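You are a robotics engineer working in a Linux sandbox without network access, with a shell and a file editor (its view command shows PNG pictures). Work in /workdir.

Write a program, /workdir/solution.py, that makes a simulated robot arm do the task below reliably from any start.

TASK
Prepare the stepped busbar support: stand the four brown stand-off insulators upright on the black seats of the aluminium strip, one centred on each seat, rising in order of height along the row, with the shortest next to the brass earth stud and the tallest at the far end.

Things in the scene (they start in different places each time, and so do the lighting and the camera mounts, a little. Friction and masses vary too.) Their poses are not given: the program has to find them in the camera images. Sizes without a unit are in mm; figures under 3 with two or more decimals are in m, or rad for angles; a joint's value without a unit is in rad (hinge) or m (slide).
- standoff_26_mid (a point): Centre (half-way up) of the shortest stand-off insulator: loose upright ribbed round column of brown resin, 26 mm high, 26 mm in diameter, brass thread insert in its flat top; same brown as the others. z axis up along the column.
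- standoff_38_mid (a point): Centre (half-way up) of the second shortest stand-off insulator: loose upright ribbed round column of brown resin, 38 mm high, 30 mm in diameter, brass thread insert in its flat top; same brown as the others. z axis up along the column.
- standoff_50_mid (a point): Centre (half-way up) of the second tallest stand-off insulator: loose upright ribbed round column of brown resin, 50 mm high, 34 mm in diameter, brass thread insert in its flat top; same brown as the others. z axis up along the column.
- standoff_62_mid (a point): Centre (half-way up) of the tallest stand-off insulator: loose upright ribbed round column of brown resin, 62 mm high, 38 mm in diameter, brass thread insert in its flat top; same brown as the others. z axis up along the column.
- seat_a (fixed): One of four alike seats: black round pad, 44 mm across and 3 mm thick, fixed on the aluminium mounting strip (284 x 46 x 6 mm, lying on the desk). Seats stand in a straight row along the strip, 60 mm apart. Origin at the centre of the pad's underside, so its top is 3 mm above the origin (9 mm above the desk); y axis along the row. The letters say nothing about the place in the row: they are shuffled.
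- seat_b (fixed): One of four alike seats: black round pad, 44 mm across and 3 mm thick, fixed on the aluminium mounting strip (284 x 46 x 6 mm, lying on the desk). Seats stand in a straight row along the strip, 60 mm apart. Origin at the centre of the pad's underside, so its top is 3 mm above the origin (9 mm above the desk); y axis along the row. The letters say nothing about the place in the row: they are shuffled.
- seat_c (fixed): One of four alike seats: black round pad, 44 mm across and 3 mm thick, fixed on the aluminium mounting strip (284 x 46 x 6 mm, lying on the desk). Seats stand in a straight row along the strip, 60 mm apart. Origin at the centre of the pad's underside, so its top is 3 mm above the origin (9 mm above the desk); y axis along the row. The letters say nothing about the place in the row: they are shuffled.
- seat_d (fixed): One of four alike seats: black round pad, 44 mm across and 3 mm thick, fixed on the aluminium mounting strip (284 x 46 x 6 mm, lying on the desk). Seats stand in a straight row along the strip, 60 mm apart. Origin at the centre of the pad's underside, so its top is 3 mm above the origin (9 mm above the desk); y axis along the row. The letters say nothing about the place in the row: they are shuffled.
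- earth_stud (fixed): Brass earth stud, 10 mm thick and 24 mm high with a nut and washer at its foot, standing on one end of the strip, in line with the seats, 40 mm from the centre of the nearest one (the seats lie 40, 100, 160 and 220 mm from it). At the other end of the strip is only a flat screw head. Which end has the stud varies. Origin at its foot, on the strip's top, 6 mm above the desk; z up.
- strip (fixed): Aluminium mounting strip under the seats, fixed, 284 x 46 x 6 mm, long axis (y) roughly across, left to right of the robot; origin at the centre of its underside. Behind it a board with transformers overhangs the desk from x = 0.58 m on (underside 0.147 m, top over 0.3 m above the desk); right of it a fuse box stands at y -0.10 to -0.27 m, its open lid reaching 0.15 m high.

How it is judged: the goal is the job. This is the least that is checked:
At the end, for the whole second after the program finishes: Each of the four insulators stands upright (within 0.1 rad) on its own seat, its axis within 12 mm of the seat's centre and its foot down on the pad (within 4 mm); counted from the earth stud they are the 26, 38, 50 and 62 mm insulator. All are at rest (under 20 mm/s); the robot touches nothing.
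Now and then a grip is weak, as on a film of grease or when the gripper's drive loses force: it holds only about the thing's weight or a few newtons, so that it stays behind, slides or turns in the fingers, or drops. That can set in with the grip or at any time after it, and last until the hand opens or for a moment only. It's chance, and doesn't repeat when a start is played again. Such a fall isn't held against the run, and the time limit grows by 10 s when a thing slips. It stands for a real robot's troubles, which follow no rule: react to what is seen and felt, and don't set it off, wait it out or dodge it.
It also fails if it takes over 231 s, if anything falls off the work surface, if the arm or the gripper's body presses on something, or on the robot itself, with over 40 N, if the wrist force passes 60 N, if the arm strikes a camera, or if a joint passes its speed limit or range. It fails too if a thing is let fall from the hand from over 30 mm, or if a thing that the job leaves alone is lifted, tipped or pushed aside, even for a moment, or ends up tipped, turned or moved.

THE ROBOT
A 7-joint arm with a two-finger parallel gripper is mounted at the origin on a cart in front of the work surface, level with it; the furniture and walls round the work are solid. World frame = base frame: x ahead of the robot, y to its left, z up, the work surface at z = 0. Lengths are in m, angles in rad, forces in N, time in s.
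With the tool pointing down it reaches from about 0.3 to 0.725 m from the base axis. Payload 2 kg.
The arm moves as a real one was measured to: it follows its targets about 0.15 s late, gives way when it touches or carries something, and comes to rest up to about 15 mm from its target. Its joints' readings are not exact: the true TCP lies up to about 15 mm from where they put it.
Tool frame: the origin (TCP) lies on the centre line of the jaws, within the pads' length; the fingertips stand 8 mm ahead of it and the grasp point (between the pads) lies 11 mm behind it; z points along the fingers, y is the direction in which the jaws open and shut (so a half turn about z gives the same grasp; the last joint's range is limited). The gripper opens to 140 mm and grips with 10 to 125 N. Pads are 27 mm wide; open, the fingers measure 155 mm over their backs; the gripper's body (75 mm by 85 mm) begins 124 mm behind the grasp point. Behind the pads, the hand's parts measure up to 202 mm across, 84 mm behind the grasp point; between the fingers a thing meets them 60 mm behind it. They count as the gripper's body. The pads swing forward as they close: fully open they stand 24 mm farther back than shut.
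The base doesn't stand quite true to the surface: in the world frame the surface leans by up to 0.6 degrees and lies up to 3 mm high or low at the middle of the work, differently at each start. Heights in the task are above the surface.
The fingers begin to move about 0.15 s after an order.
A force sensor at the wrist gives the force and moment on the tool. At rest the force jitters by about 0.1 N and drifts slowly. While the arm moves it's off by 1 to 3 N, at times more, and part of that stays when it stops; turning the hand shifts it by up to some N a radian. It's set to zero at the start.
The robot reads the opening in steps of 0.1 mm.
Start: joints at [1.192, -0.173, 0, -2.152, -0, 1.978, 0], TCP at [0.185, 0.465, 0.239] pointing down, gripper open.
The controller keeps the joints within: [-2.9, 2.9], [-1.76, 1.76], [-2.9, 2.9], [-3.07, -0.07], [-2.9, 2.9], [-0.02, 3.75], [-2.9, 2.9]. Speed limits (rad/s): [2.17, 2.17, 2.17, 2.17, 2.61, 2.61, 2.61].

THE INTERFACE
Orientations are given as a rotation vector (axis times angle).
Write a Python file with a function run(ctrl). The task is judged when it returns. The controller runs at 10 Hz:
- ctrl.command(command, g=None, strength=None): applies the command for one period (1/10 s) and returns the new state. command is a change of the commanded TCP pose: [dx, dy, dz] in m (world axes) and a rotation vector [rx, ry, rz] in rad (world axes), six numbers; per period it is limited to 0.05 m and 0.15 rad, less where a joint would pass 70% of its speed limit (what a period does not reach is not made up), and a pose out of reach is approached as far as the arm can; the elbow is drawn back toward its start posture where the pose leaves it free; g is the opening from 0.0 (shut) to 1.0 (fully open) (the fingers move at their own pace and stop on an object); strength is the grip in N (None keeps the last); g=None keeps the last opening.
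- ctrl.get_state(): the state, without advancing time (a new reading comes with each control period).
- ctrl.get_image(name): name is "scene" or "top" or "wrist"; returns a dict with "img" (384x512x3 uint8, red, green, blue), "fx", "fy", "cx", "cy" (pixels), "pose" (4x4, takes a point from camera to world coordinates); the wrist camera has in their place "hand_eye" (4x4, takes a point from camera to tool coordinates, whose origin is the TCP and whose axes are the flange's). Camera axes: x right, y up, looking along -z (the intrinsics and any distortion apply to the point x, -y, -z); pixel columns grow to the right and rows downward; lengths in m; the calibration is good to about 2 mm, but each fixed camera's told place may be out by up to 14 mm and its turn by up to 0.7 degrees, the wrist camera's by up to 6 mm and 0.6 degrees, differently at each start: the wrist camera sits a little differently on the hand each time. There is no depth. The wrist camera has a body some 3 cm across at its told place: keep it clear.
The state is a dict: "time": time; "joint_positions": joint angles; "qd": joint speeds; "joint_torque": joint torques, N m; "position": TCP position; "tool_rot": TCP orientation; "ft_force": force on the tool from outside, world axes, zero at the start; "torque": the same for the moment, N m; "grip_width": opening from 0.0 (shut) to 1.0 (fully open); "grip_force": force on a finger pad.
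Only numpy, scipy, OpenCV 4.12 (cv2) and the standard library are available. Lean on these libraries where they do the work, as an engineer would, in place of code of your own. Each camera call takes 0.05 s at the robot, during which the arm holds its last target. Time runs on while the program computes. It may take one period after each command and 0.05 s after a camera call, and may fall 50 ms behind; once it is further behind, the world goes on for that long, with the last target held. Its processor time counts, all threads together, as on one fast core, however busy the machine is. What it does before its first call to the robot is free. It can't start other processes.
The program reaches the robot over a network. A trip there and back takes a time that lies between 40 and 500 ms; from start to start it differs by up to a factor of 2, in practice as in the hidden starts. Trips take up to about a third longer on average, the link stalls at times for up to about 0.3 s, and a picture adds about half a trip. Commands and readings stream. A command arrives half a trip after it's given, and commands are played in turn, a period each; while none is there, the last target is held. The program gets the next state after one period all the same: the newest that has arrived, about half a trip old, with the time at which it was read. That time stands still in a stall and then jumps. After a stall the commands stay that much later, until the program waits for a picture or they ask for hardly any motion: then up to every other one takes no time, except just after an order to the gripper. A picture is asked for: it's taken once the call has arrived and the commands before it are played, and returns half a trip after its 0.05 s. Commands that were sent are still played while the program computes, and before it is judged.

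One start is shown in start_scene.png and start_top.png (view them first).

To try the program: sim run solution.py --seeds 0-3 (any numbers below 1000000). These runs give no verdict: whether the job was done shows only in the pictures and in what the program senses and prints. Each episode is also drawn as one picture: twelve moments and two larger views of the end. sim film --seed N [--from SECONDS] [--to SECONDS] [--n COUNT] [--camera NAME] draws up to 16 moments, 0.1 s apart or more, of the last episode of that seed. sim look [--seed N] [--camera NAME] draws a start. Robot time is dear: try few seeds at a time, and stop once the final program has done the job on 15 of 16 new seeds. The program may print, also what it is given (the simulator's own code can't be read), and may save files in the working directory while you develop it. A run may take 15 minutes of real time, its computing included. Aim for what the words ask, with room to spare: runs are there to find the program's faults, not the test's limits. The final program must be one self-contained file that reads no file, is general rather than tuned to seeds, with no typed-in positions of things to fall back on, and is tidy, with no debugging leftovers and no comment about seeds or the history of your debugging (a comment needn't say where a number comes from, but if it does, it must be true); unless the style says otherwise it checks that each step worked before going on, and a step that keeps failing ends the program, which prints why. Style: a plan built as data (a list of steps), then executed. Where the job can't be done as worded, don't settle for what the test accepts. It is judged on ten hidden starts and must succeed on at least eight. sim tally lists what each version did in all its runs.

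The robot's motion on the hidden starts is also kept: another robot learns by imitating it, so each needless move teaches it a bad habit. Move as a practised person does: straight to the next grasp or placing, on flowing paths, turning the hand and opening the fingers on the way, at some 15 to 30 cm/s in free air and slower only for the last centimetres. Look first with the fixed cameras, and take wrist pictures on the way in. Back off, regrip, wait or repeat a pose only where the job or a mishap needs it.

View /workdir/start_scene.png

View /workdir/start_top.png

```bash
cd /workdir; ls -la; sim --help; sim run --help; sim film --help; sim look --help; nproc; python3 -c "import cv2,scipy,numpy;print(cv2.__version__,scipy.__version__,numpy.__version__)"
```

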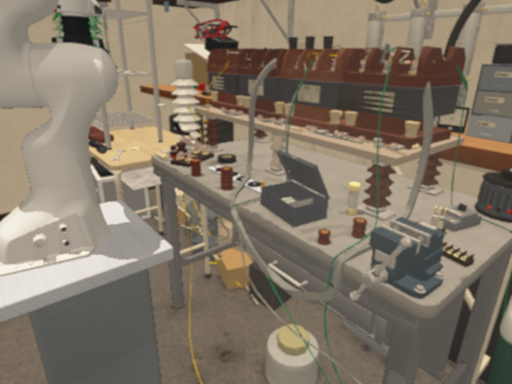

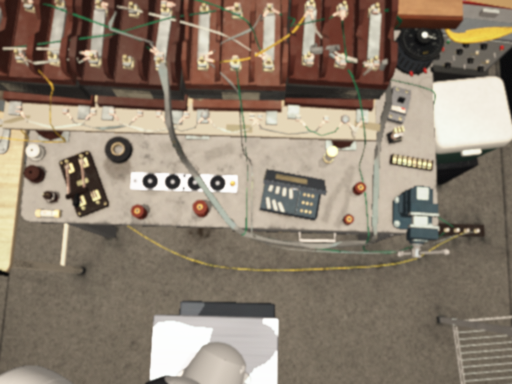

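```text
total 516
drwxr-xr-x  3 agent agent   4096 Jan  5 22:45 .
drwxr-xr-x 23 root  root    4096 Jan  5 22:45 ..
drwxr-xr-x  2 agent agent   4096 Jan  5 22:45 pics
-rw-r--r--  1 agent agent 254547 Jan  1  1970 start_scene.png
-rw-r--r--  1 agent agent 255436 Jan  1  1970 start_top.png
usage: sim [-h] {run,look,film,tally} ...

positional arguments:
  {run,look,film,tally}

options:
  -h, --help            show this help message and exit
usage: sim run [-h] [--seeds SEEDS] [--film] program

positional arguments:
  program

options:
  -h, --help     show this help message and exit
  --seeds SEEDS
  --film
usage: sim film [-h] [--seed SEED] [--from START] [--to STOP] [--n N]
                [--camera CAMERA]

options:
  -h, --help       show this help message and exit
  --seed SEED
  --from START
  --to STOP
  --n N
  --camera CAMERA
usage: sim look [-h] [--seed SEED] [--camera CAMERA]

options:
  -h, --help       show this help message and exit
  --seed SEED
  --camera CAMERA
4
4.12.0 1.16.1 2.3.5
```

```bash
cd /workdir; mkdir -p d; cat > grab.py <<'E'
import numpy as np, pickle, time, os
def run(ctrl):
    d={n:ctrl.get_image(n) for n in ("top","scene","wrist")}
    d['state']=ctrl.get_state()
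    np.set_printoptions(precision=4,suppress=True)
    for n in ("top","scene","wrist"):
        print(n,{k:v for k,v in d[n].items() if k!='img'})
    print(d['state'])
    k=len([f for f in os.listdir('d') if f.startswith('g')])
    pickle.dump(d,open('d/g_%d.pkl'%int(time.time()*1000),'wb'))
E
sim run grab.py --seeds 0-1; ls d pics
```

```text
seed 0: ran (2.98 s)
  peaks (forces smoothed over 0.04 s; joint_speed as a share of its limit): {'wrist_N': 0.05, 'joint_speed': 0.0}
  printed:
    top {'fx': 511.13921715013225, 'fy': 511.13921715013225, 'cx': 255.7663258839435, 'cy': 193.13302314416217, 'pose': array([[-0.0031,  0.9853, -0.1709,  0.2439],
           [-1.    , -0.0037, -0.0033, -0.0628],
           [-0.0039,  0.1709,  0.9853,  1.3525],
           [ 0.    ,  0.    ,  0.    ,  1.    ]])}
    scene {'fx': 341.4466780305295, 'fy': 341.4466780305295, 'cx': 256.75692192962936, 'cy': 183.47775005922986, 'pose': array([[ 0.7687,  0.2292, -0.5972, -0.1016],
           [-0.6384,  0.2159, -0.7388, -0.7645],
           [-0.0404,  0.9491,  0.3123,  0.3441],
           [ 0.    ,  0.    ,  0.    ,  1.    ]])}
    wrist {'fx': 272.11620186807426, 'fy': 272.11620186807426, 'cx': 257.8440362923898, 'cy': 189.82593727986153, 'hand_eye': array([[ 0.0008, -0.9796, -0.2009, -0.0671],
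           [-1.    , -0.0009,  0.0005, -0.0017],
           [-0.0006,  0.2009, -0.9796, -0.215 ],
           [ 0.    ,  0.    ,  0.    ,  1.    ]])}
    {'time': 1.5083, 'joint_positions': array([ 1.192 , -0.1743, -0.    , -2.1535,  0.    ,  1.9784, -0.    ]), 'qd': array([-0.0004,  0.001 , -0.0011, -0.0004,  0.0012, -0.0012, -0.0013]), 'joint_torque': array([ -0.0573, -25.6351,  -0.266 ,  24.0712,   0.6581,   2.5936,
             0.0345]), 'position': array([0.1847, 0.464 , 0.2388]), 'tool_rot': array([ 2.5996,  1.7632, -0.001 ]), 'ft_force': array([ 0.2356,  0.0822, -0.0665]), 'torque': array([-0.0058, -0.003 , -0.0007]), 'grip_force': 0.0, 'grip_width': 0.9995999999999998}
seed 1: ran (3.32 s)
  peaks (forces smoothed over 0.04 s; joint_speed as a share of its limit): {'wrist_N': 0.03, 'joint_speed': 0.0}
  printed:
    top {'fx': 511.13921715013225, 'fy': 511.13921715013225, 'cx': 255.7663258839435, 'cy': 193.13302314416217, 'pose': array([[-0.0188,  0.9901, -0.1393,  0.2446],
           [-0.9998, -0.0187,  0.002 , -0.0622],
           [-0.0007,  0.1394,  0.9902,  1.3405],
           [ 0.    ,  0.    ,  0.    ,  1.    ]])}
    scene {'fx': 341.4466780305295, 'fy': 341.4466780305295, 'cx': 256.75692192962936, 'cy': 183.47775005922986, 'pose': array([[ 0.7704,  0.2139, -0.6006, -0.0792],
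           [-0.6375,  0.2429, -0.7312, -0.7417],
           [-0.0105,  0.9462,  0.3235,  0.3448],
           [ 0.    ,  0.    ,  0.    ,  1.    ]])}
    wrist {'fx': 272.11620186807426, 'fy': 272.11620186807426, 'cx': 257.8440362923898, 'cy': 189.82593727986153, 'hand_eye': array([[ 0.0008, -0.9796, -0.2009, -0.0671],
           [-1.    , -0.0009,  0.0005, -0.0017],
           [-0.0006,  0.2009, -0.9796, -0.215 ],
           [ 0.    ,  0.    ,  0.    ,  1.    ]])}
    {'time': 1.8083, 'joint_positions': array([ 1.192 , -0.1743,  0.    , -2.1535,  0.    ,  1.9784, -0.    ]), 'qd': array([ 0.0011, -0.0007, -0.0015, -0.0016,  0.0004, -0.0008, -0.0009]), 'joint_torque': array([ -0.2003, -25.387 ,  -0.4317,  24.1238,   0.6446,   2.6108,
             0.0338]), 'position': array([0.1847, 0.464 , 0.2388]), 'tool_rot': array([ 2.5996,  1.7632, -0.0011]), 'ft_force': array([0.0338, 0.1359, 0.0215]), 'torque': array([ 0.0143, -0.0071, -0.0074]), 'grip_force': 0.0, 'grip_width': 0.9995999999999998}
2 run
d:
g_1799213674967.pkl
g_1799213675199.pkl

pics:
```

```bash
cd /workdir; sed -i '/print/d; /for n in ("top","scene","wrist"):$/d' grab.py; cat grab.py; sim run grab.py --seeds 2-11 | grep -v peaks; ls d pics; sim look --seed 3; sim look --seed 3 --camera wrist; ls . pics
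```

```text
import numpy as np, pickle, time, os
def run(ctrl):
    d={n:ctrl.get_image(n) for n in ("top","scene","wrist")}
    d['state']=ctrl.get_state()
    k=len([f for f in os.listdir('d') if f.startswith('g')])
    pickle.dump(d,open('d/g_%d.pkl'%int(time.time()*1000),'wb'))
seed 2: ran (3.02 s)
seed 3: ran (3.07 s)
seed 4: ran (3.1 s)
seed 5: ran (3.73 s)
seed 6: ran (2.87 s)
seed 7: ran (3.73 s)
seed 8: ran (3.19 s)
seed 9: ran (3.53 s)
seed 10: ran (2.78 s)
seed 11: ran (3.43 s)
10 run
d:
g_1799213674967.pkl
g_1799213675199.pkl
g_1799213858387.pkl
g_1799213858463.pkl
g_1799213859444.pkl
g_1799213859789.pkl
g_1799213864319.pkl
g_1799213865617.pkl
g_1799213865766.pkl
g_1799213866998.pkl
g_1799213869692.pkl
g_1799213871595.pkl

pics:
picture: /workdir/pics/look_1.png
picture: /workdir/pics/look_2.png
.:
d
grab.py
pics
start_scene.png
start_top.png

pics:
look_1.png
look_2.png
```

```bash
cd /workdir; cat > mont.py <<'E'
import pickle,glob,cv2,numpy as np
D=[pickle.load(open(f,'rb')) for f in sorted(glob.glob('d/g_*.pkl'))]
def rect(c,z=0.0,res=0.0012):
    xs=np.arange(0.66,0.30,-res); ys=np.arange(0.6,-0.6,-res)
    Y,X=np.meshgrid(ys,xs); P=np.stack([X,Y,np.full_like(X,z)],-1)
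    T=c['pose']; q=(P-T[:3,3])@T[:3,:3]
    u=c['cx']+c['fx']*q[...,0]/-q[...,2]; v=c['cy']-c['fy']*q[...,1]/-q[...,2]
    return cv2.remap(c['img'],u.astype('f4'),v.astype('f4'),cv2.INTER_CUBIC)
R=[rect(d['top']) for d in D]
for k in range(3): cv2.imwrite(f'd/m{k}.png',np.vstack(R[4*k:4*k+4])[...,::-1])
cv2.imwrite('d/s.png',np.vstack([np.hstack([cv2.resize(d['scene']['img'][110:300,140:460],None,fx=2.4,fy=2.4,interpolation=cv2.INTER_CUBIC) for d in D[2*k:2*k+2]]) for k in range(3)])[...,::-1])
cv2.imwrite('d/w.png',np.hstack([d['wrist']['img'] for d in D[:2]])[...,::-1])
E
python3 mont.py
```

View /workdir/d/m0.png

View /workdir/d/m1.png

View /workdir/d/m2.png

View /workdir/d/s.png

View /workdir/d/w.png

View /workdir/pics/look_1.png

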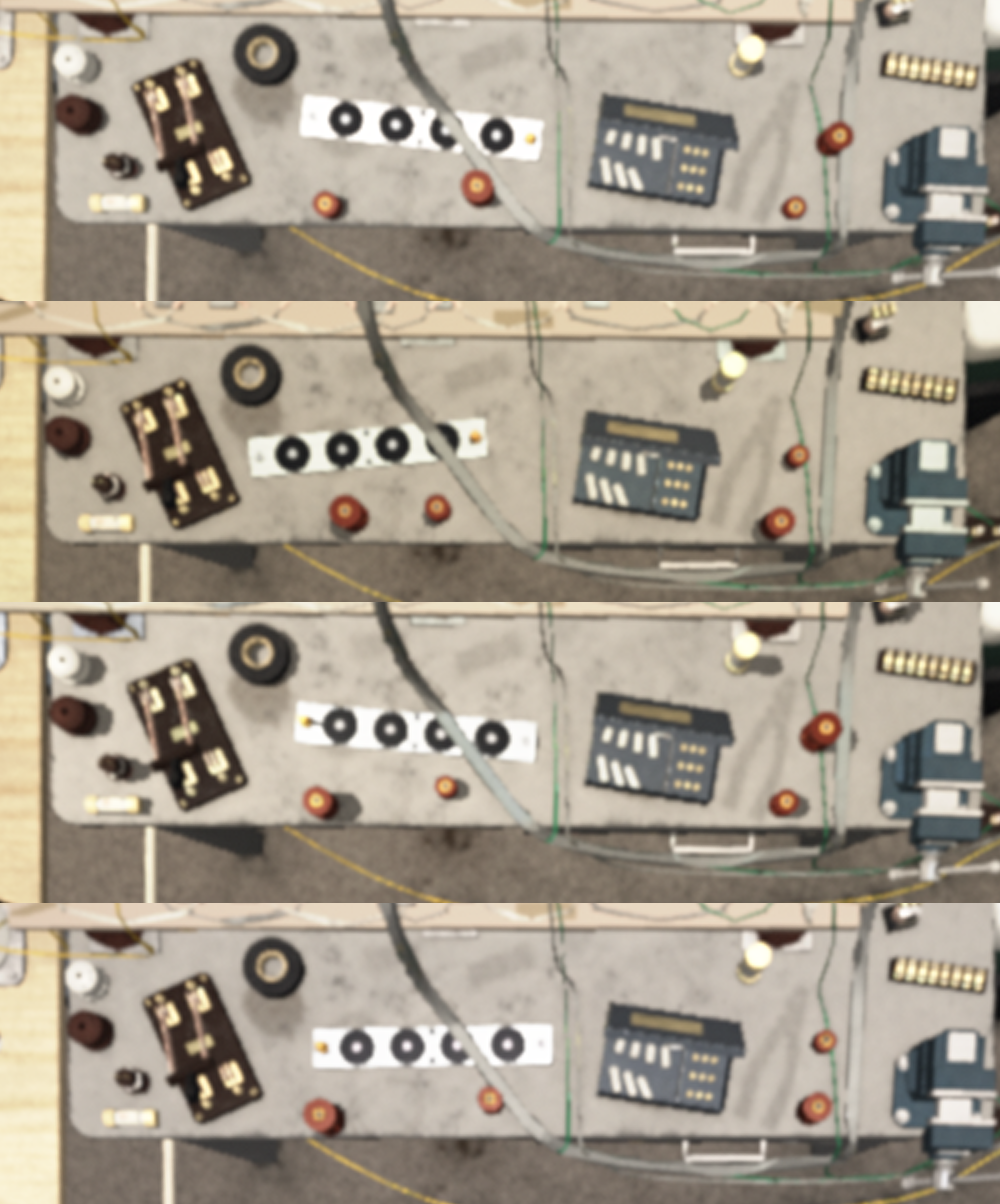

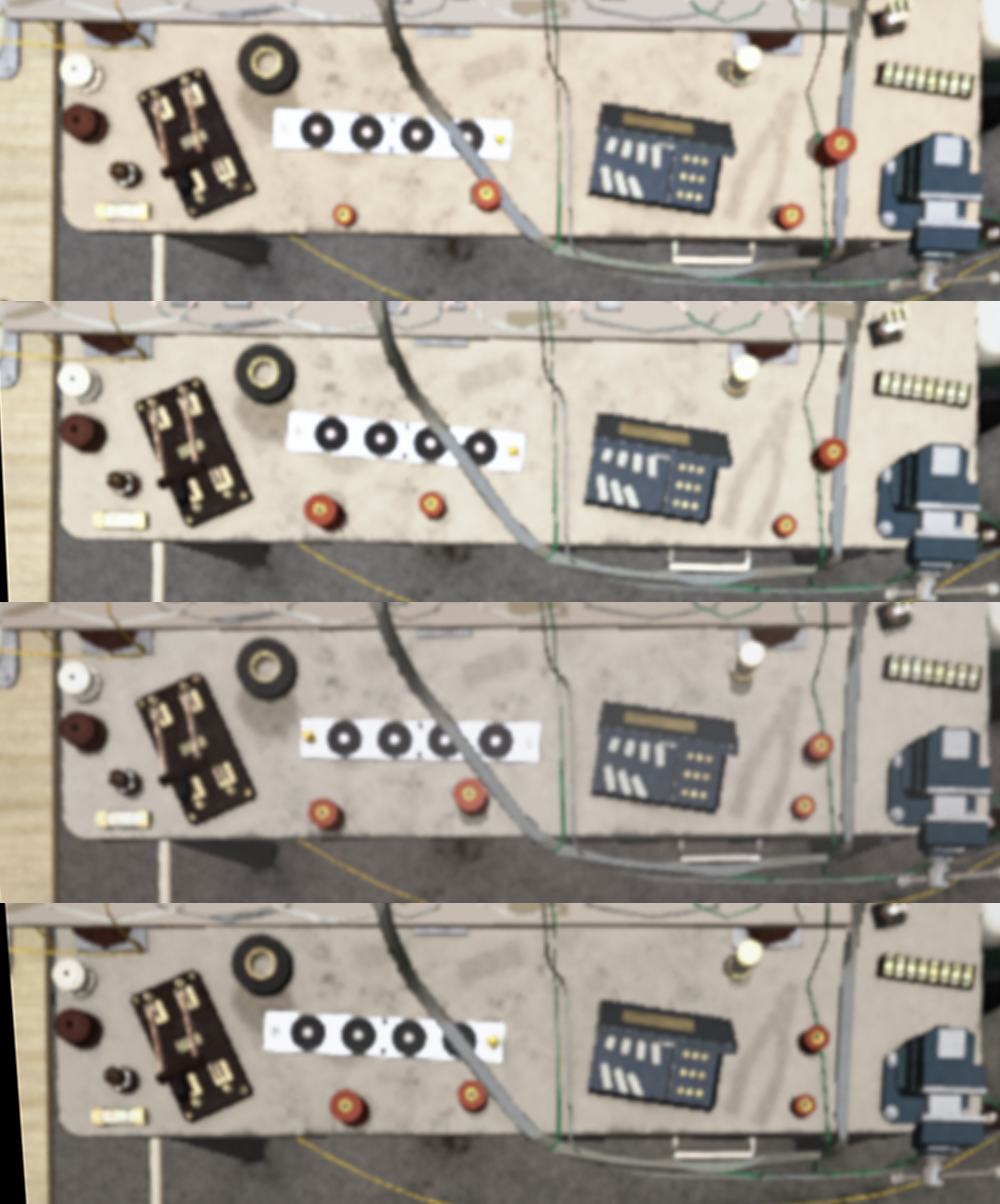

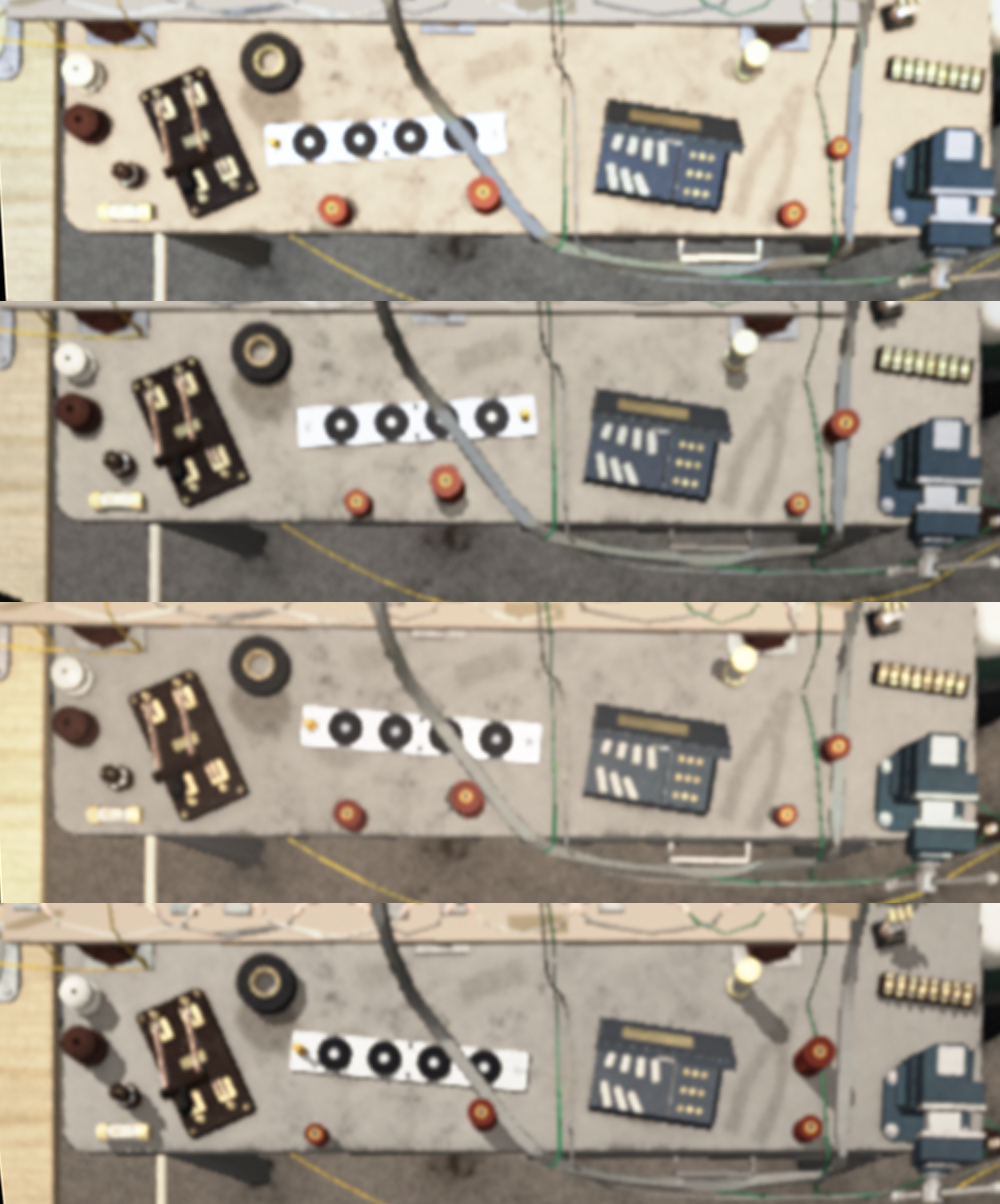

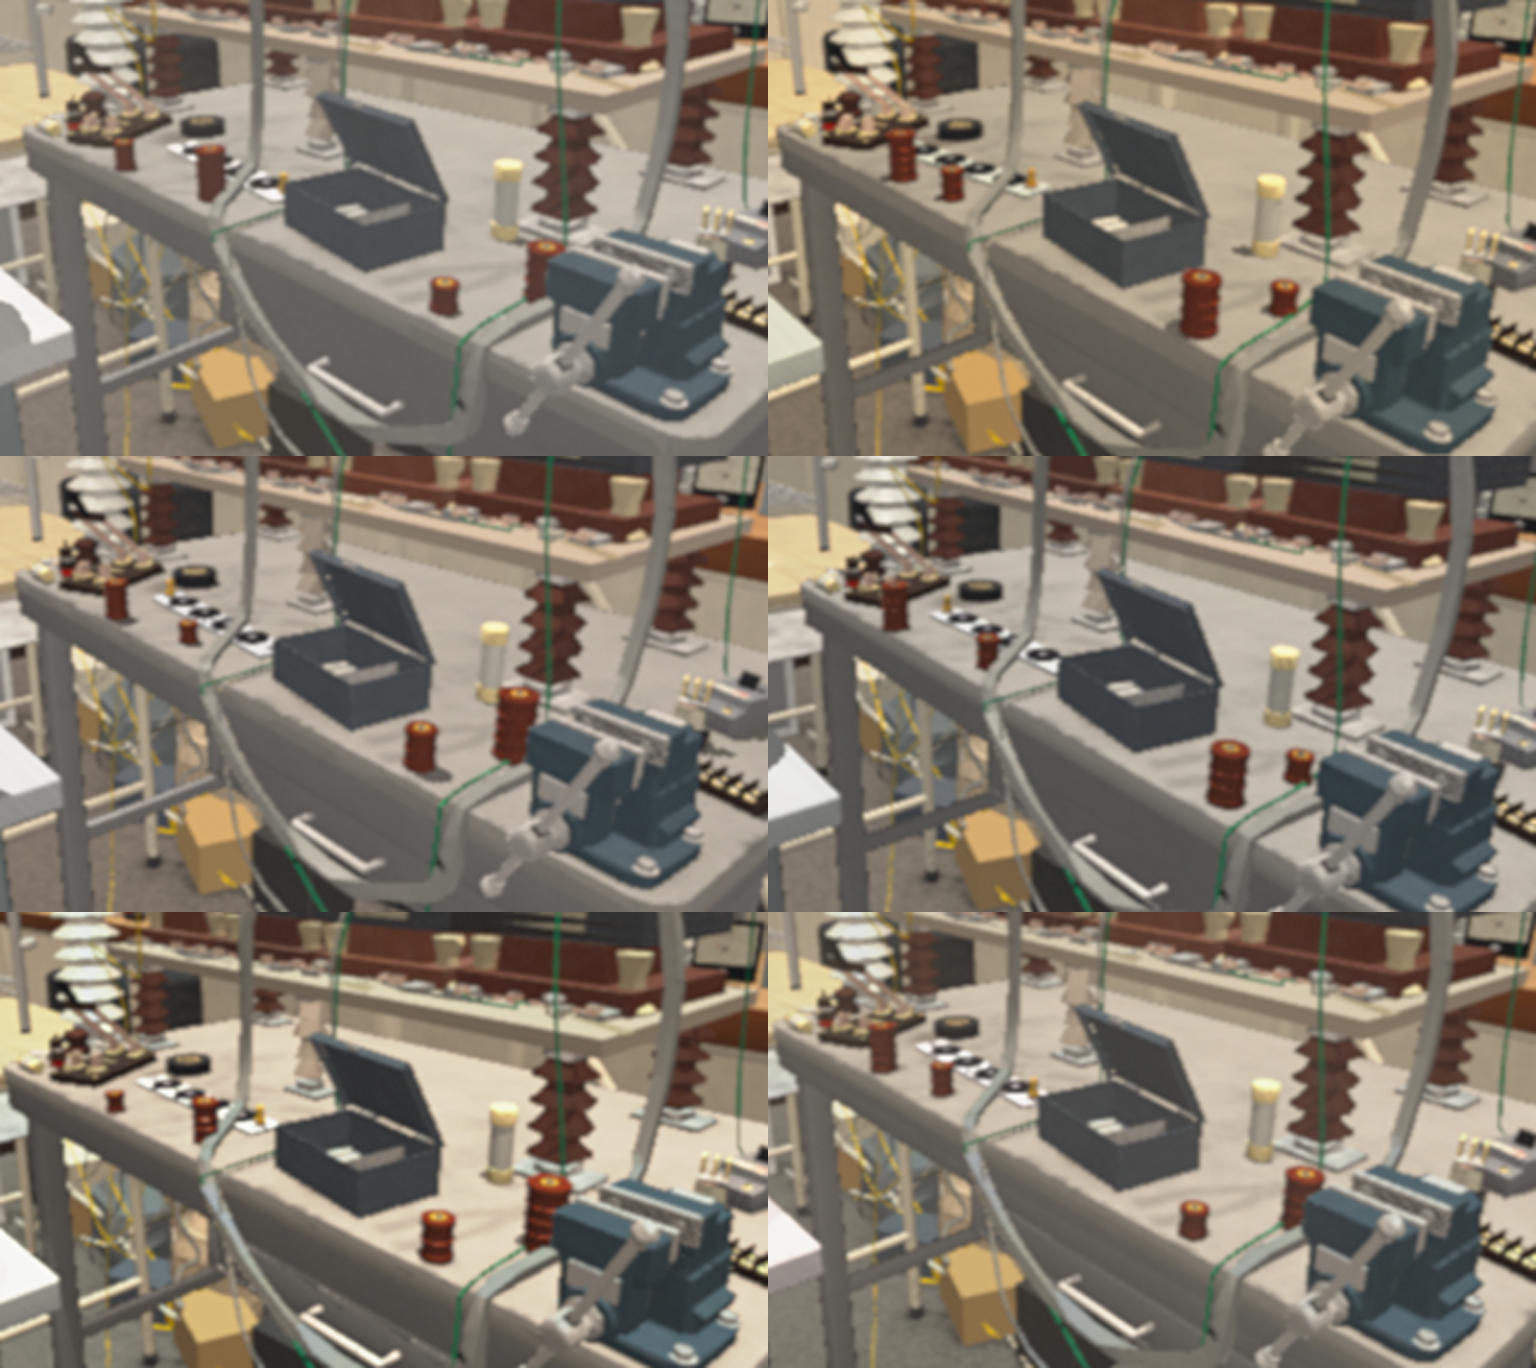

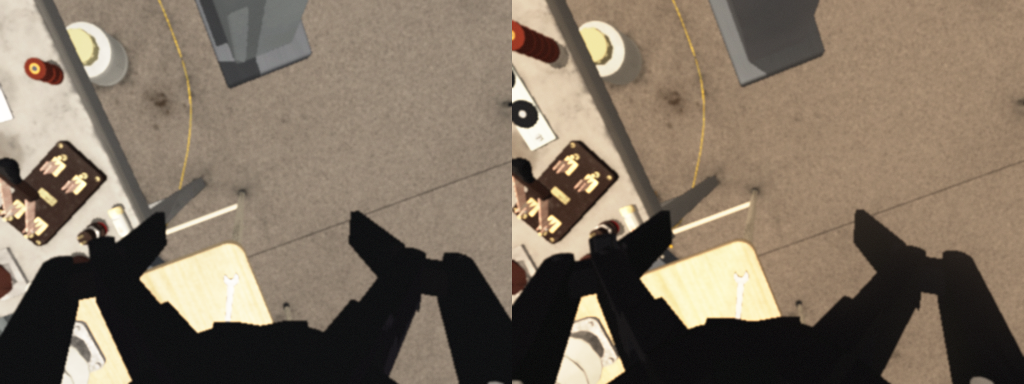

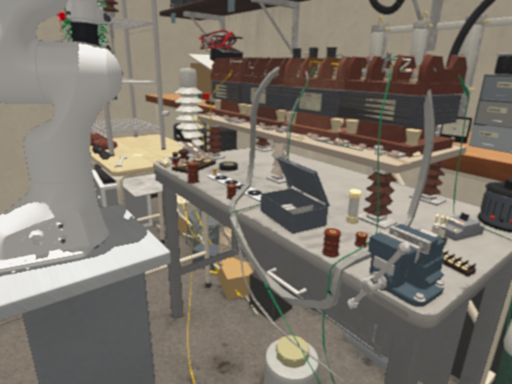

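```bash
cd /workdir; cat > ex1.py <<'E'
import numpy as np, pickle, time, cv2
from scipy.spatial.transform import Rotation as R, Slerp
def ori(yaw,tilt): return R.from_euler('z',yaw)*R.from_euler('y',-tilt)*R.from_euler('x',np.pi)
def run(ctrl):
    log=[];pics=[]
    s=ctrl.get_state(); C={'p':s['position'].copy(),'r':R.from_rotvec(s['tool_rot'])}
    def pic(n):
        a=ctrl.get_state(); c=ctrl.get_image(n); c['s0']=a;c['s']=ctrl.get_state(); c['n']=n;c['k']=len(log); pics.append(c); return c
    def go(p,r,g=None,v=0.2,hold=0):
        p=np.array(p,float);p0=C['p'].copy(); sl=Slerp([0,1],R.concatenate([C['r'],r]))
        n=int(max(np.linalg.norm(p-p0)/v,(r*C['r'].inv()).magnitude()/0.8,0.6)*10)
        for i in range(1,n+1+hold):
            u=min(i/n,1);u=u*u*(3-2*u); q=p0+(p-p0)*u; rr=sl(u)
            s=ctrl.command(np.r_[q-C['p'],(rr*C['r'].inv()).as_rotvec()],g); C['p']=q;C['r']=rr
            log.append((q,rr.as_rotvec(),g,s))
    c=pic('top'); pic('wrist')
    im=c['img'].astype(float); red=(im[...,0]-im[...,1])/(im[...,0]+im[...,1]+10)
    n,l,st,ce=cv2.connectedComponentsWithStats((red>0.2).astype('u1')); P=[]
    for i in range(1,n):
        d=c['pose'][:3,:3]@[(ce[i,0]-c['cx'])/c['fx'],-(ce[i,1]-c['cy'])/c['fy'],-1]; o=c['pose'][:3,3]; p=o+d*(0.03-o[2])/d[2]
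        if st[i,4]>30 and .38<p[0]<.55 and -.45<p[1]<.28: P.append(p)
    P.sort(key=lambda p:-p[1]); print(P)
    r=ori(-0.7,0.17)
    go([P[0][0],P[0][1],0.13],r,0.45); pic('wrist'); pic('wrist')
    go([P[0][0],P[0][1],0.10],r,hold=15); pic('wrist')
    go([.48,.15,0.10],r,hold=15); pic('wrist');pic('scene');pic('top')
    go([.48,.15,0.06],r,hold=15); pic('wrist')
    go([.485,.15,0.06],r,hold=10);go([.485,.155,0.06],r,hold=10);go([.48,.15,0.06],r,hold=10); pic('wrist')
    go([.48,.15,0.10],r)
    go([P[1][0],P[1][1],0.11],r,0.2); pic('wrist');pic('wrist')
    go([.42,-.02,0.18],r);pic('wrist');go([.42,-.18,0.18],r,0.45,hold=5);pic('wrist')
    go([P[2][0],P[2][1],0.18],r);pic('wrist');go([P[2][0],P[2][1],0.11],r,hold=15);pic('wrist');pic('scene')
    go([P[3][0],P[3][1],0.11],r,hold=15);pic('wrist');pic('scene');pic('top')
    pickle.dump((log,pics),open('d/e_%d.pkl'%int(time.time()*1000),'wb'))
E
sim run ex1.py --seeds 0-2; cat > an1.py <<'E'
import pickle,glob,cv2,numpy as np
from scipy.spatial.transform import Rotation as R
np.set_printoptions(precision=1,suppress=True,linewidth=200)
F=sorted(glob.glob('d/e_*.pkl'))
log,pics=pickle.load(open(F[0],'rb'))
print([(c['n'],c['k'],round(c['s0']['time'],2),round(c['s']['time'],2)) for c in pics])
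for i,(q,r,g,s) in enumerate(log):
    if i<170 and i%2==0 or i%4==0: print(i,round(s['time'],2),q*1e3,(s['position']-q)*1e3,(R.from_rotvec(s['tool_rot'])*R.from_rotvec(r).inv()).as_rotvec()*1e3,s['ft_force'],round(s['grip_width']*140,1))
I=[c['img'] for c in pics]; I=[I[i] for i in (2,4,5,6,7,8,10,13,15,16,17,18)]
cv2.imwrite('d/w.png',np.vstack([np.hstack(I[3*k:3*k+3]) for k in range(4)])[...,::-1])
E
python3 an1.py; python3 -c "import matplotlib"
```

View /workdir/d/w.png

```text
seed 0: ran (34.33 s)
  peaks (forces smoothed over 0.04 s; joint_speed as a share of its limit): {'wrist_N': 2.84, 'joint_speed': 0.34}
  printed:
    [array([0.40914061, 0.19823426, 0.03      ]), array([0.42926019, 0.02412269, 0.03      ]), array([ 0.40574033, -0.34278562,  0.03      ]), array([ 0.48743036, -0.39229074,  0.03      ])]
seed 1: ran (36.12 s)
  peaks (forces smoothed over 0.04 s; joint_speed as a share of its limit): {'wrist_N': 2.87, 'joint_speed': 0.34}
  printed:
    [array([0.40148246, 0.17658464, 0.03      ]), array([0.40683265, 0.07168972, 0.03      ]), array([ 0.38992026, -0.32616426,  0.03      ]), array([ 0.46739725, -0.34797105,  0.03      ])]
seed 2: stopped at 32.19 s: the program stopped with an error, or used up its computing time (32.19 s)
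  peaks (forces smoothed over 0.04 s; joint_speed as a share of its limit): {'wrist_N': 2.73, 'joint_speed': 0.37}
  printed:
    Traceback (most recent call last):
      File "/workdir/ex1.py", line 33, in run
        go([P[3][0],P[3][1],0.11],r,hold=15);pic('wrist');pic('scene');pic('top')
            ~^^^
    IndexError: list index out of range
    [array([0.41380218, 0.20697786, 0.03      ]), array([ 0.41380901, -0.33460139,  0.03      ]), array([ 0.49736948, -0.37761691,  0.03      ])]
seed 0 drawn, picture: /workdir/pics/film_15_0.png
seed 1 drawn, picture: /workdir/pics/film_15_1.png
seed 2 drawn, picture: /workdir/pics/film_15_2.png
3 run
[('top', 0, 0.0, 0.4), ('wrist', 0, 0.4, 0.96), ('wrist', 23, 3.26, 3.83), ('wrist', 23, 3.83, 4.39), ('wrist', 44, 6.5, 7.07), ('wrist', 65, 9.17, 9.73), ('scene', 65, 9.73, 10.31), ('top', 65, 10.31, 10.86), ('wrist', 86, 12.97, 13.53), ('wrist', 134, 18.32, 18.91), ('wrist', 146, 20.11, 20.68), ('wrist', 146, 20.68, 21.23), ('wrist', 152, 21.82, 22.41), ('wrist', 164, 23.61, 24.17), ('wrist', 172, 24.98, 25.53), ('wrist', 193, 27.63, 28.33), ('scene', 193, 28.33, 28.89), ('wrist', 214, 31.0, 31.73), ('scene', 214, 31.73, 32.3), ('top', 214, 32.3, 32.86)]
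0 1.05 [185.9 462.5 238.2] [-1.2  1.5  0.6] [-0.3  1.1 10.4] [-0.1 -0.2 -0.1] 139.9
2 1.25 [195.1 451.6 233.7] [-10.4  12.4   5.1] [-2.2  9.  87.9] [-0.1 -0.  -0.1] 139.9
4 1.46 [211.9 431.7 225.6] [-27.2  32.2  13.2] [ -5.9  23.5 228.7] [-0.1  0.  -0.4] 139.1
6 1.65 [234.4 405.1 214.7] [-46.3  54.3  20.8] [-15.6  47.4 391.3] [-0.2  1.4  0.7] 92.6
8 1.85 [260.9 373.7 201.9] [-60.3  69.1  25. ] [-30.5  80.8 514. ] [ 0.7  0.5 -0.6] 63.0
10 2.05 [289.6 339.8 187.9] [-68.7  78.7  29.7] [-35.4  96.6 598.2] [1.6 0.5 0.3] 63.0
12 2.26 [318.7 305.2 173.8] [-72.2  81.5  31.4] [-35.9 102.9 634.1] [1.  0.8 1.1] 63.0
14 2.46 [346.6 272.3 160.3] [-72.4  80.8  30.8] [-34.1 104.8 638.4] [ 0.1 -0.  -0.8] 63.0
16 2.66 [371.3 243.  148.3] [-69.9  76.8  29.1] [-30.4 101.8 611.9] [ 0.7 -0.2  0. ] 63.0
18 2.86 [391.1 219.5 138.7] [-61.9  66.2  25.1] [-26.   92.8 539.1] [ 0.8 -1.4  0.3] 63.0
20 3.06 [404.3 203.9 132.3] [-50.7  49.5  21.5] [-18.1  74.8 425.5] [ 1.1 -0.9  1.4] 63.0
22 3.26 [409.1 198.2 130. ] [-34.9  28.8  15.2] [-10.6  53.1 272.3] [ 1.5 -1.   0.4] 63.0
24 4.6 [409.1 198.2 122.2] [-8.7 -1.6  7.5] [ 2.5 23.2  5. ] [ 0.5 -0.9  0. ] 63.0
26 4.8 [409.1 198.2 107.8] [-8.7 -1.6 22. ] [ 2.5 23.2  5. ] [ 0.6 -0.9 -0. ] 63.0
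28 4.99 [409.1 198.2 100. ] [-8.6 -1.4 28.8] [ 2.4 23.6  4.6] [ 0.9 -1.5  0.7] 63.0
30 5.19 [409.1 198.2 100. ] [-8.5 -1.1 17.7] [ 0.2 26.2  4. ] [ 0.2 -2.4  0.2] 63.0
32 5.39 [409.1 198.2 100. ] [-8.4 -1.5  2.8] [-2.8 28.9  3.5] [ 0.2 -0.8 -0.8] 63.0
34 5.59 [409.1 198.2 100. ] [-7.3 -1.  -0.5] [-2.5 27.5  3.5] [ 0.1 -1.1  0.2] 63.0
36 5.8 [409.1 198.2 100. ] [-6.9 -0.9 -0.4] [-2.8 26.3  3.7] [ 0.5 -1.2 -0. ] 63.0
38 6.0 [409.1 198.2 100. ] [-6.8 -1.1 -0.3] [-3.4 25.7  3.7] [ 1.  -1.2  0.3] 63.0
40 6.19 [409.1 198.2 100. ] [-6.6 -1.2 -0.2] [-4.  25.2  3.6] [ 0.5 -1.3 -0.3] 63.0
42 6.39 [409.1 198.2 100. ] [-6.5 -1.3 -0.2] [-4.6 24.7  3.7] [ 0.7 -1.4  0.1] 63.0
44 7.16 [414.4 194.7 100. ] [-11.4   1.9  -0.1] [-6.1 23.4  3.6] [ 0.5 -0.9  0.2] 63.0
46 7.37 [444.6 174.1 100. ] [-41.6  22.4  -0.1] [-6.2 23.4  3.6] [ 0.3 -0.8 -0.1] 63.0
48 7.57 [474.8 153.6 100. ] [-71.2  42.5   0. ] [-5.5 22.6  2. ] [ 0.3 -0.4 -0. ] 63.0
50 7.76 [480. 150. 100.] [-63.1  35.2   2.4] [  0.4  13.  -16.1] [-1.2  0.3  0.8] 63.0
52 7.97 [480. 150. 100.] [-27.3   7.9   4.9] [  5.    6.  -25.5] [ 1.  -1.8  0.8] 63.0
54 8.17 [480. 150. 100.] [-7.5 -4.2  1. ] [ -1.4  10.  -23. ] [ 0.8 -2.1  0.2] 63.0
56 8.37 [480. 150. 100.] [-6.4 -2.7 -0.7] [ -3.5  12.3 -19.6] [ 0.4 -1.6  0.1] 63.0
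58 8.57 [480. 150. 100.] [-6.4 -2.  -0.6] [ -3.5  12.  -18.2] [ 0.6 -1.2  0.2] 63.0
60 8.77 [480. 150. 100.] [-6.5 -1.5 -0.6] [ -3.6  11.9 -17.1] [ 0.7 -1.3  0. ] 63.0
62 8.96 [480. 150. 100.] [-6.6 -1.4 -0.6] [ -3.8  11.8 -16.8] [ 0.7 -1.4  0.3] 63.0
64 9.17 [480. 150. 100.] [-6.5 -1.5 -0.6] [ -4.1  11.7 -17. ] [ 0.4 -1.4  0.2] 63.0
66 11.07 [480.  150.   89.6] [-6.4 -1.7  9.9] [ -4.9  11.3 -17. ] [ 0.5 -1.3  0.2] 63.0
68 11.27 [480.  150.   70.4] [-6.4 -1.7 29.1] [ -4.9  11.3 -17. ] [ 0.5 -1.4  0.2] 63.0
70 11.46 [480. 150.  60.] [-6.7 -1.9 38.5] [ -5.6  12.7 -17. ] [ 1.  -1.7  0.6] 63.0
72 11.67 [480. 150.  60.] [-8.4 -1.7 22.5] [ -4.   20.2 -14.1] [ 0.3 -2.1  1. ] 63.0
74 11.87 [480. 150.  60.] [-8.4 -1.6  2.9] [-3.8 26.  -6.9] [-0.3 -1.6 -0.5] 63.0
76 12.07 [480. 150.  60.] [-7.  -0.9 -1.3] [-2.5 24.3 -3.9] [ 1.  -1.5 -0. ] 63.0
78 12.26 [480. 150.  60.] [-6.8 -0.5 -1.2] [-1.9 23.4 -3.4] [ 0.7 -1.1  0.1] 63.0
80 12.46 [480. 150.  60.] [-6.8 -0.5 -1.2] [-1.9 23.3 -3.5] [ 0.3 -1.1  0. ] 63.0
82 12.67 [480. 150.  60.] [-6.8 -0.5 -1.3] [-1.9 23.4 -3.4] [ 0.3 -1.3  0.2] 63.0
84 12.86 [480. 150.  60.] [-6.8 -0.5 -1.2] [-1.9 23.3 -3.3] [ 0.5 -1.2  0. ] 63.0
86 13.62 [480.4 150.   60. ] [-7.1 -0.5 -1.3] [-1.9 23.4 -3.3] [ 0.5 -1.3  0.2] 63.0
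88 13.83 [482.5 150.   60. ] [-9.3 -0.5 -1.2] [-1.9 23.3 -3.3] [ 0.3 -1.2  0.2] 63.0
90 14.03 [484.6 150.   60. ] [-11.4  -0.5  -1.2] [-1.8 23.3 -3.3] [ 0.5 -1.2  0.1] 63.0
92 14.23 [485. 150.  60.] [-11.2  -0.7  -1.1] [-1.1 22.1 -4.1] [ 0.3 -1.3  0.2] 63.0
94 14.43 [485. 150.  60.] [-9.3 -1.   0.1] [-0.  19.4 -5.9] [ 0.5 -1.6 -0.4] 63.0
96 14.63 [485. 150.  60.] [-8.2 -1.   0.8] [ 0.6 17.8 -6.7] [ 0.5 -1.7 -0. ] 63.0
98 14.82 [485. 150.  60.] [-8.2 -0.9  0.9] [ 0.6 17.8 -6.5] [ 0.5 -1.2  0.1] 63.0
100 15.03 [485. 150.  60.] [-8.2 -0.9  0.8] [ 0.6 17.8 -6.5] [ 0.5 -1.5  0.1] 63.0
102 15.23 [485.  150.4  60. ] [-8.2 -1.3  0.8] [ 0.6 17.8 -6.6] [ 0.6 -1.8 -0. ] 63.0
104 15.43 [485.  152.5  60. ] [-8.2 -3.4  0.8] [ 0.7 17.8 -6.5] [ 0.6 -1.5  0.3] 63.0
106 15.62 [485.  154.6  60. ] [-8.3 -5.5  0.8] [ 0.7 17.8 -6.5] [ 0.7 -1.2  0. ] 63.0
108 15.83 [485. 155.  60.] [-8.3 -4.7  1. ] [ 0.8 17.4 -4.3] [ 0.6 -1.1  0.2] 63.0
110 16.03 [485. 155.  60.] [-8.2 -2.5  1.5] [ 1.3 16.2 -0.2] [ 0.8 -1.3  0.4] 63.0
112 16.23 [485. 155.  60.] [-8.1 -1.3  1.5] [ 1.4 16.1  1.9] [ 0.6 -1.1  0.1] 63.0
114 16.43 [485. 155.  60.] [-8.  -1.2  1.4] [ 1.3 16.3  1.9] [ 0.2 -1.7  0.4] 63.0
116 16.63 [485. 155.  60.] [-8.  -1.2  1.4] [ 1.3 16.2  2. ] [ 0.4 -1.4  0.3] 63.0
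118 16.83 [484.6 154.6  60. ] [-7.6 -0.8  1.4] [ 1.3 16.2  1.9] [ 0.3 -1.1  0.1] 63.0
120 17.03 [482.5 152.5  60. ] [-5.5  1.3  1.4] [ 1.3 16.2  1.9] [ 0.5 -1.3  0.2] 63.0
122 17.23 [480.4 150.4  60. ] [-3.4  3.4  1.4] [ 1.3 16.2  1.9] [ 0.3 -1.5  0.5] 63.0
124 17.43 [480. 150.  60.] [-2.9  3.6  1.4] [ 1.3 16.2  1.6] [ 0.3 -1.3 -0. ] 63.0
126 17.63 [480. 150.  60.] [-3.1  2.1  0.9] [ 1.  17.2 -1. ] [ 0.6 -0.8 -0.5] 63.0
128 17.83 [480. 150.  60.] [-4.4  0.8 -0.2] [-0.1 19.7 -2.5] [ 0.3 -0.8  0. ] 63.0
130 18.02 [480. 150.  60.] [-4.4  0.7 -0.2] [-0.2 19.8 -2.5] [ 0.7 -0.9  0.5] 63.0
132 18.23 [480. 150.  60.] [-4.4  0.7 -0.2] [-0.2 19.8 -2.5] [ 0.5 -1.3  0.3] 63.0
134 19.01 [480. 150.  63.] [-4.4  0.7 -3.2] [-0.2 19.8 -2.6] [ 0.4 -1.  -0.1] 63.0
136 19.21 [480. 150.  80.] [ -4.4   0.7 -20.2] [-0.2 19.8 -2.6] [ 0.5 -1.1 -0. ] 63.0
138 19.41 [480. 150.  97.] [ -4.4   0.7 -37.3] [-0.2 19.8 -2.6] [ 0.4 -0.9  0.4] 63.0
140 19.61 [476.2 140.7 100.7] [  3.2  11.5 -36.1] [ 3.7 10.2 -2.6] [ 0.8 -0.5 -1.6] 63.0
142 19.8 [454.6  87.1 105. ] [ 31.4  66.8 -21.6] [  8.  -10.6  -4.5] [ 0.3 -0.6  0.1] 63.0
144 20.01 [433.   33.4 109.3] [ 51.8 117.5 -11.3] [  3.2 -14.5  -8.3] [0.6 0.  0.3] 62.2
146 21.33 [428.6  20.9 115.2] [-0.8  4.  -6.7] [  7.4  10.  -21.6] [ 0.9 -1.2  0.3] 28.0
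148 21.52 [424.6   2.1 145. ] [  3.2  22.8 -36.5] [  7.4  10.  -21.5] [ 0.6 -0.9  0.3] 28.0
150 21.73 [420.7 -16.7 174.8] [  7.1  41.6 -66.4] [  7.3  10.  -20.7] [ 0.6 -1.   0. ] 28.0
152 22.51 [420.  -28.9 180. ] [4.1 8.6 0.3] [ -3.6 -13.7 -11.7] [ 0.5 -0.9  0.3] 28.0
154 22.7 [420. -83. 180.] [ 3.3 62.7 -0.5] [ -3.8 -12.1 -11.4] [ 0.6 -1.2 -0. ] 28.0
156 22.91 [ 420.  -148.3  180. ] [  3.3 127.4  -0.5] [ -4.1 -11.8 -10.4] [0.4 0.1 0.6] 29.0
158 23.11 [ 420. -180.  180.] [  0.4 130.1  -1.8] [  1.7  -2.  -17. ] [-0.3  1.9  0.2] 63.0
160 23.3 [ 420. -180.  180.] [-6.6 64.3 -0. ] [ 12.4   4.9 -29.1] [ 0.3 -2.1  1.5] 63.0
162 23.51 [ 420. -180.  180.] [-9.4 10.9  1.9] [ 15.7   1.5 -27.6] [-0.1 -1.9  0. ] 63.0
164 24.27 [ 419.4 -187.   180. ] [-6.5  8.3  0.2] [-6.1 13.6 -9.3] [ 0.9 -1.2  0.1] 63.0
166 24.48 [ 415.5 -231.5  180. ] [-2.6 52.9 -0. ] [-6.2 14.1 -9.1] [ 0.5 -1.3  0.2] 63.0
168 24.68 [ 410.3 -291.3  180. ] [  2.5 111.6  -0. ] [-6.3 13.6 -8.9] [ 0.7 -0.1  0.5] 63.0
172 25.62 [ 405.7 -342.8  174.8] [-6.1  1.7  3.5] [ -4.   14.8 -11.2] [ 0.7 -1.5  0.1] 63.0
176 26.03 [ 405.7 -342.8  115.2] [-5.6  2.  63.3] [-3.8 14.4 -9.9] [ 0.5 -1.4  1.1] 63.0
180 26.43 [ 405.7 -342.8  110. ] [-8.1  6.1 17.4] [ 7.1 25.3 -8.1] [ 0.8 -2.5 -0.8] 63.0
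184 26.83 [ 405.7 -342.8  110. ] [-5.2  2.5 -2.8] [ 1.5 23.1 -8.6] [ 0.3 -1.3  0.4] 63.0
188 27.23 [ 405.7 -342.8  110. ] [-5.   2.5 -2.3] [ 1.3 22.  -8.6] [ 0.5 -1.  -0.1] 63.0
192 27.63 [ 405.7 -342.8  110. ] [-4.9  2.4 -2. ] [ 1.1 21.5 -8.6] [ 0.7 -0.9  0.2] 63.0
196 29.3 [ 466.3 -379.5  110. ] [-65.3  38.9  -1.5] [ 0.7 20.8 -8.6] [ 0.8 -0.9 -0.1] 63.0
200 29.7 [ 487.4 -392.3  110. ] [-47.6  30.4  10.5] [-17.9 -11.2  -7.9] [ 0.7 -0.8 -0.7] 63.0
204 30.09 [ 487.4 -392.3  110. ] [ 0.4 -2.6 -2.5] [-26.4  -5.8  -9.3] [ 1.2 -1.8 -0.3] 63.0
208 30.5 [ 487.4 -392.3  110. ] [ 0.7 -2.5 -1.8] [-21.   -4.9 -10. ] [ 0.9 -1.   0.2] 63.0
212 30.9 [ 487.4 -392.3  110. ] [ 1.  -2.1 -2. ] [-19.1  -6.1 -10. ] [ 0.6 -1.2  0.5] 63.0
Traceback (most recent call last):
  File "<string>", line 1, in <module>
    import matplotlib
ModuleNotFoundError: No module named 'matplotlib'
```

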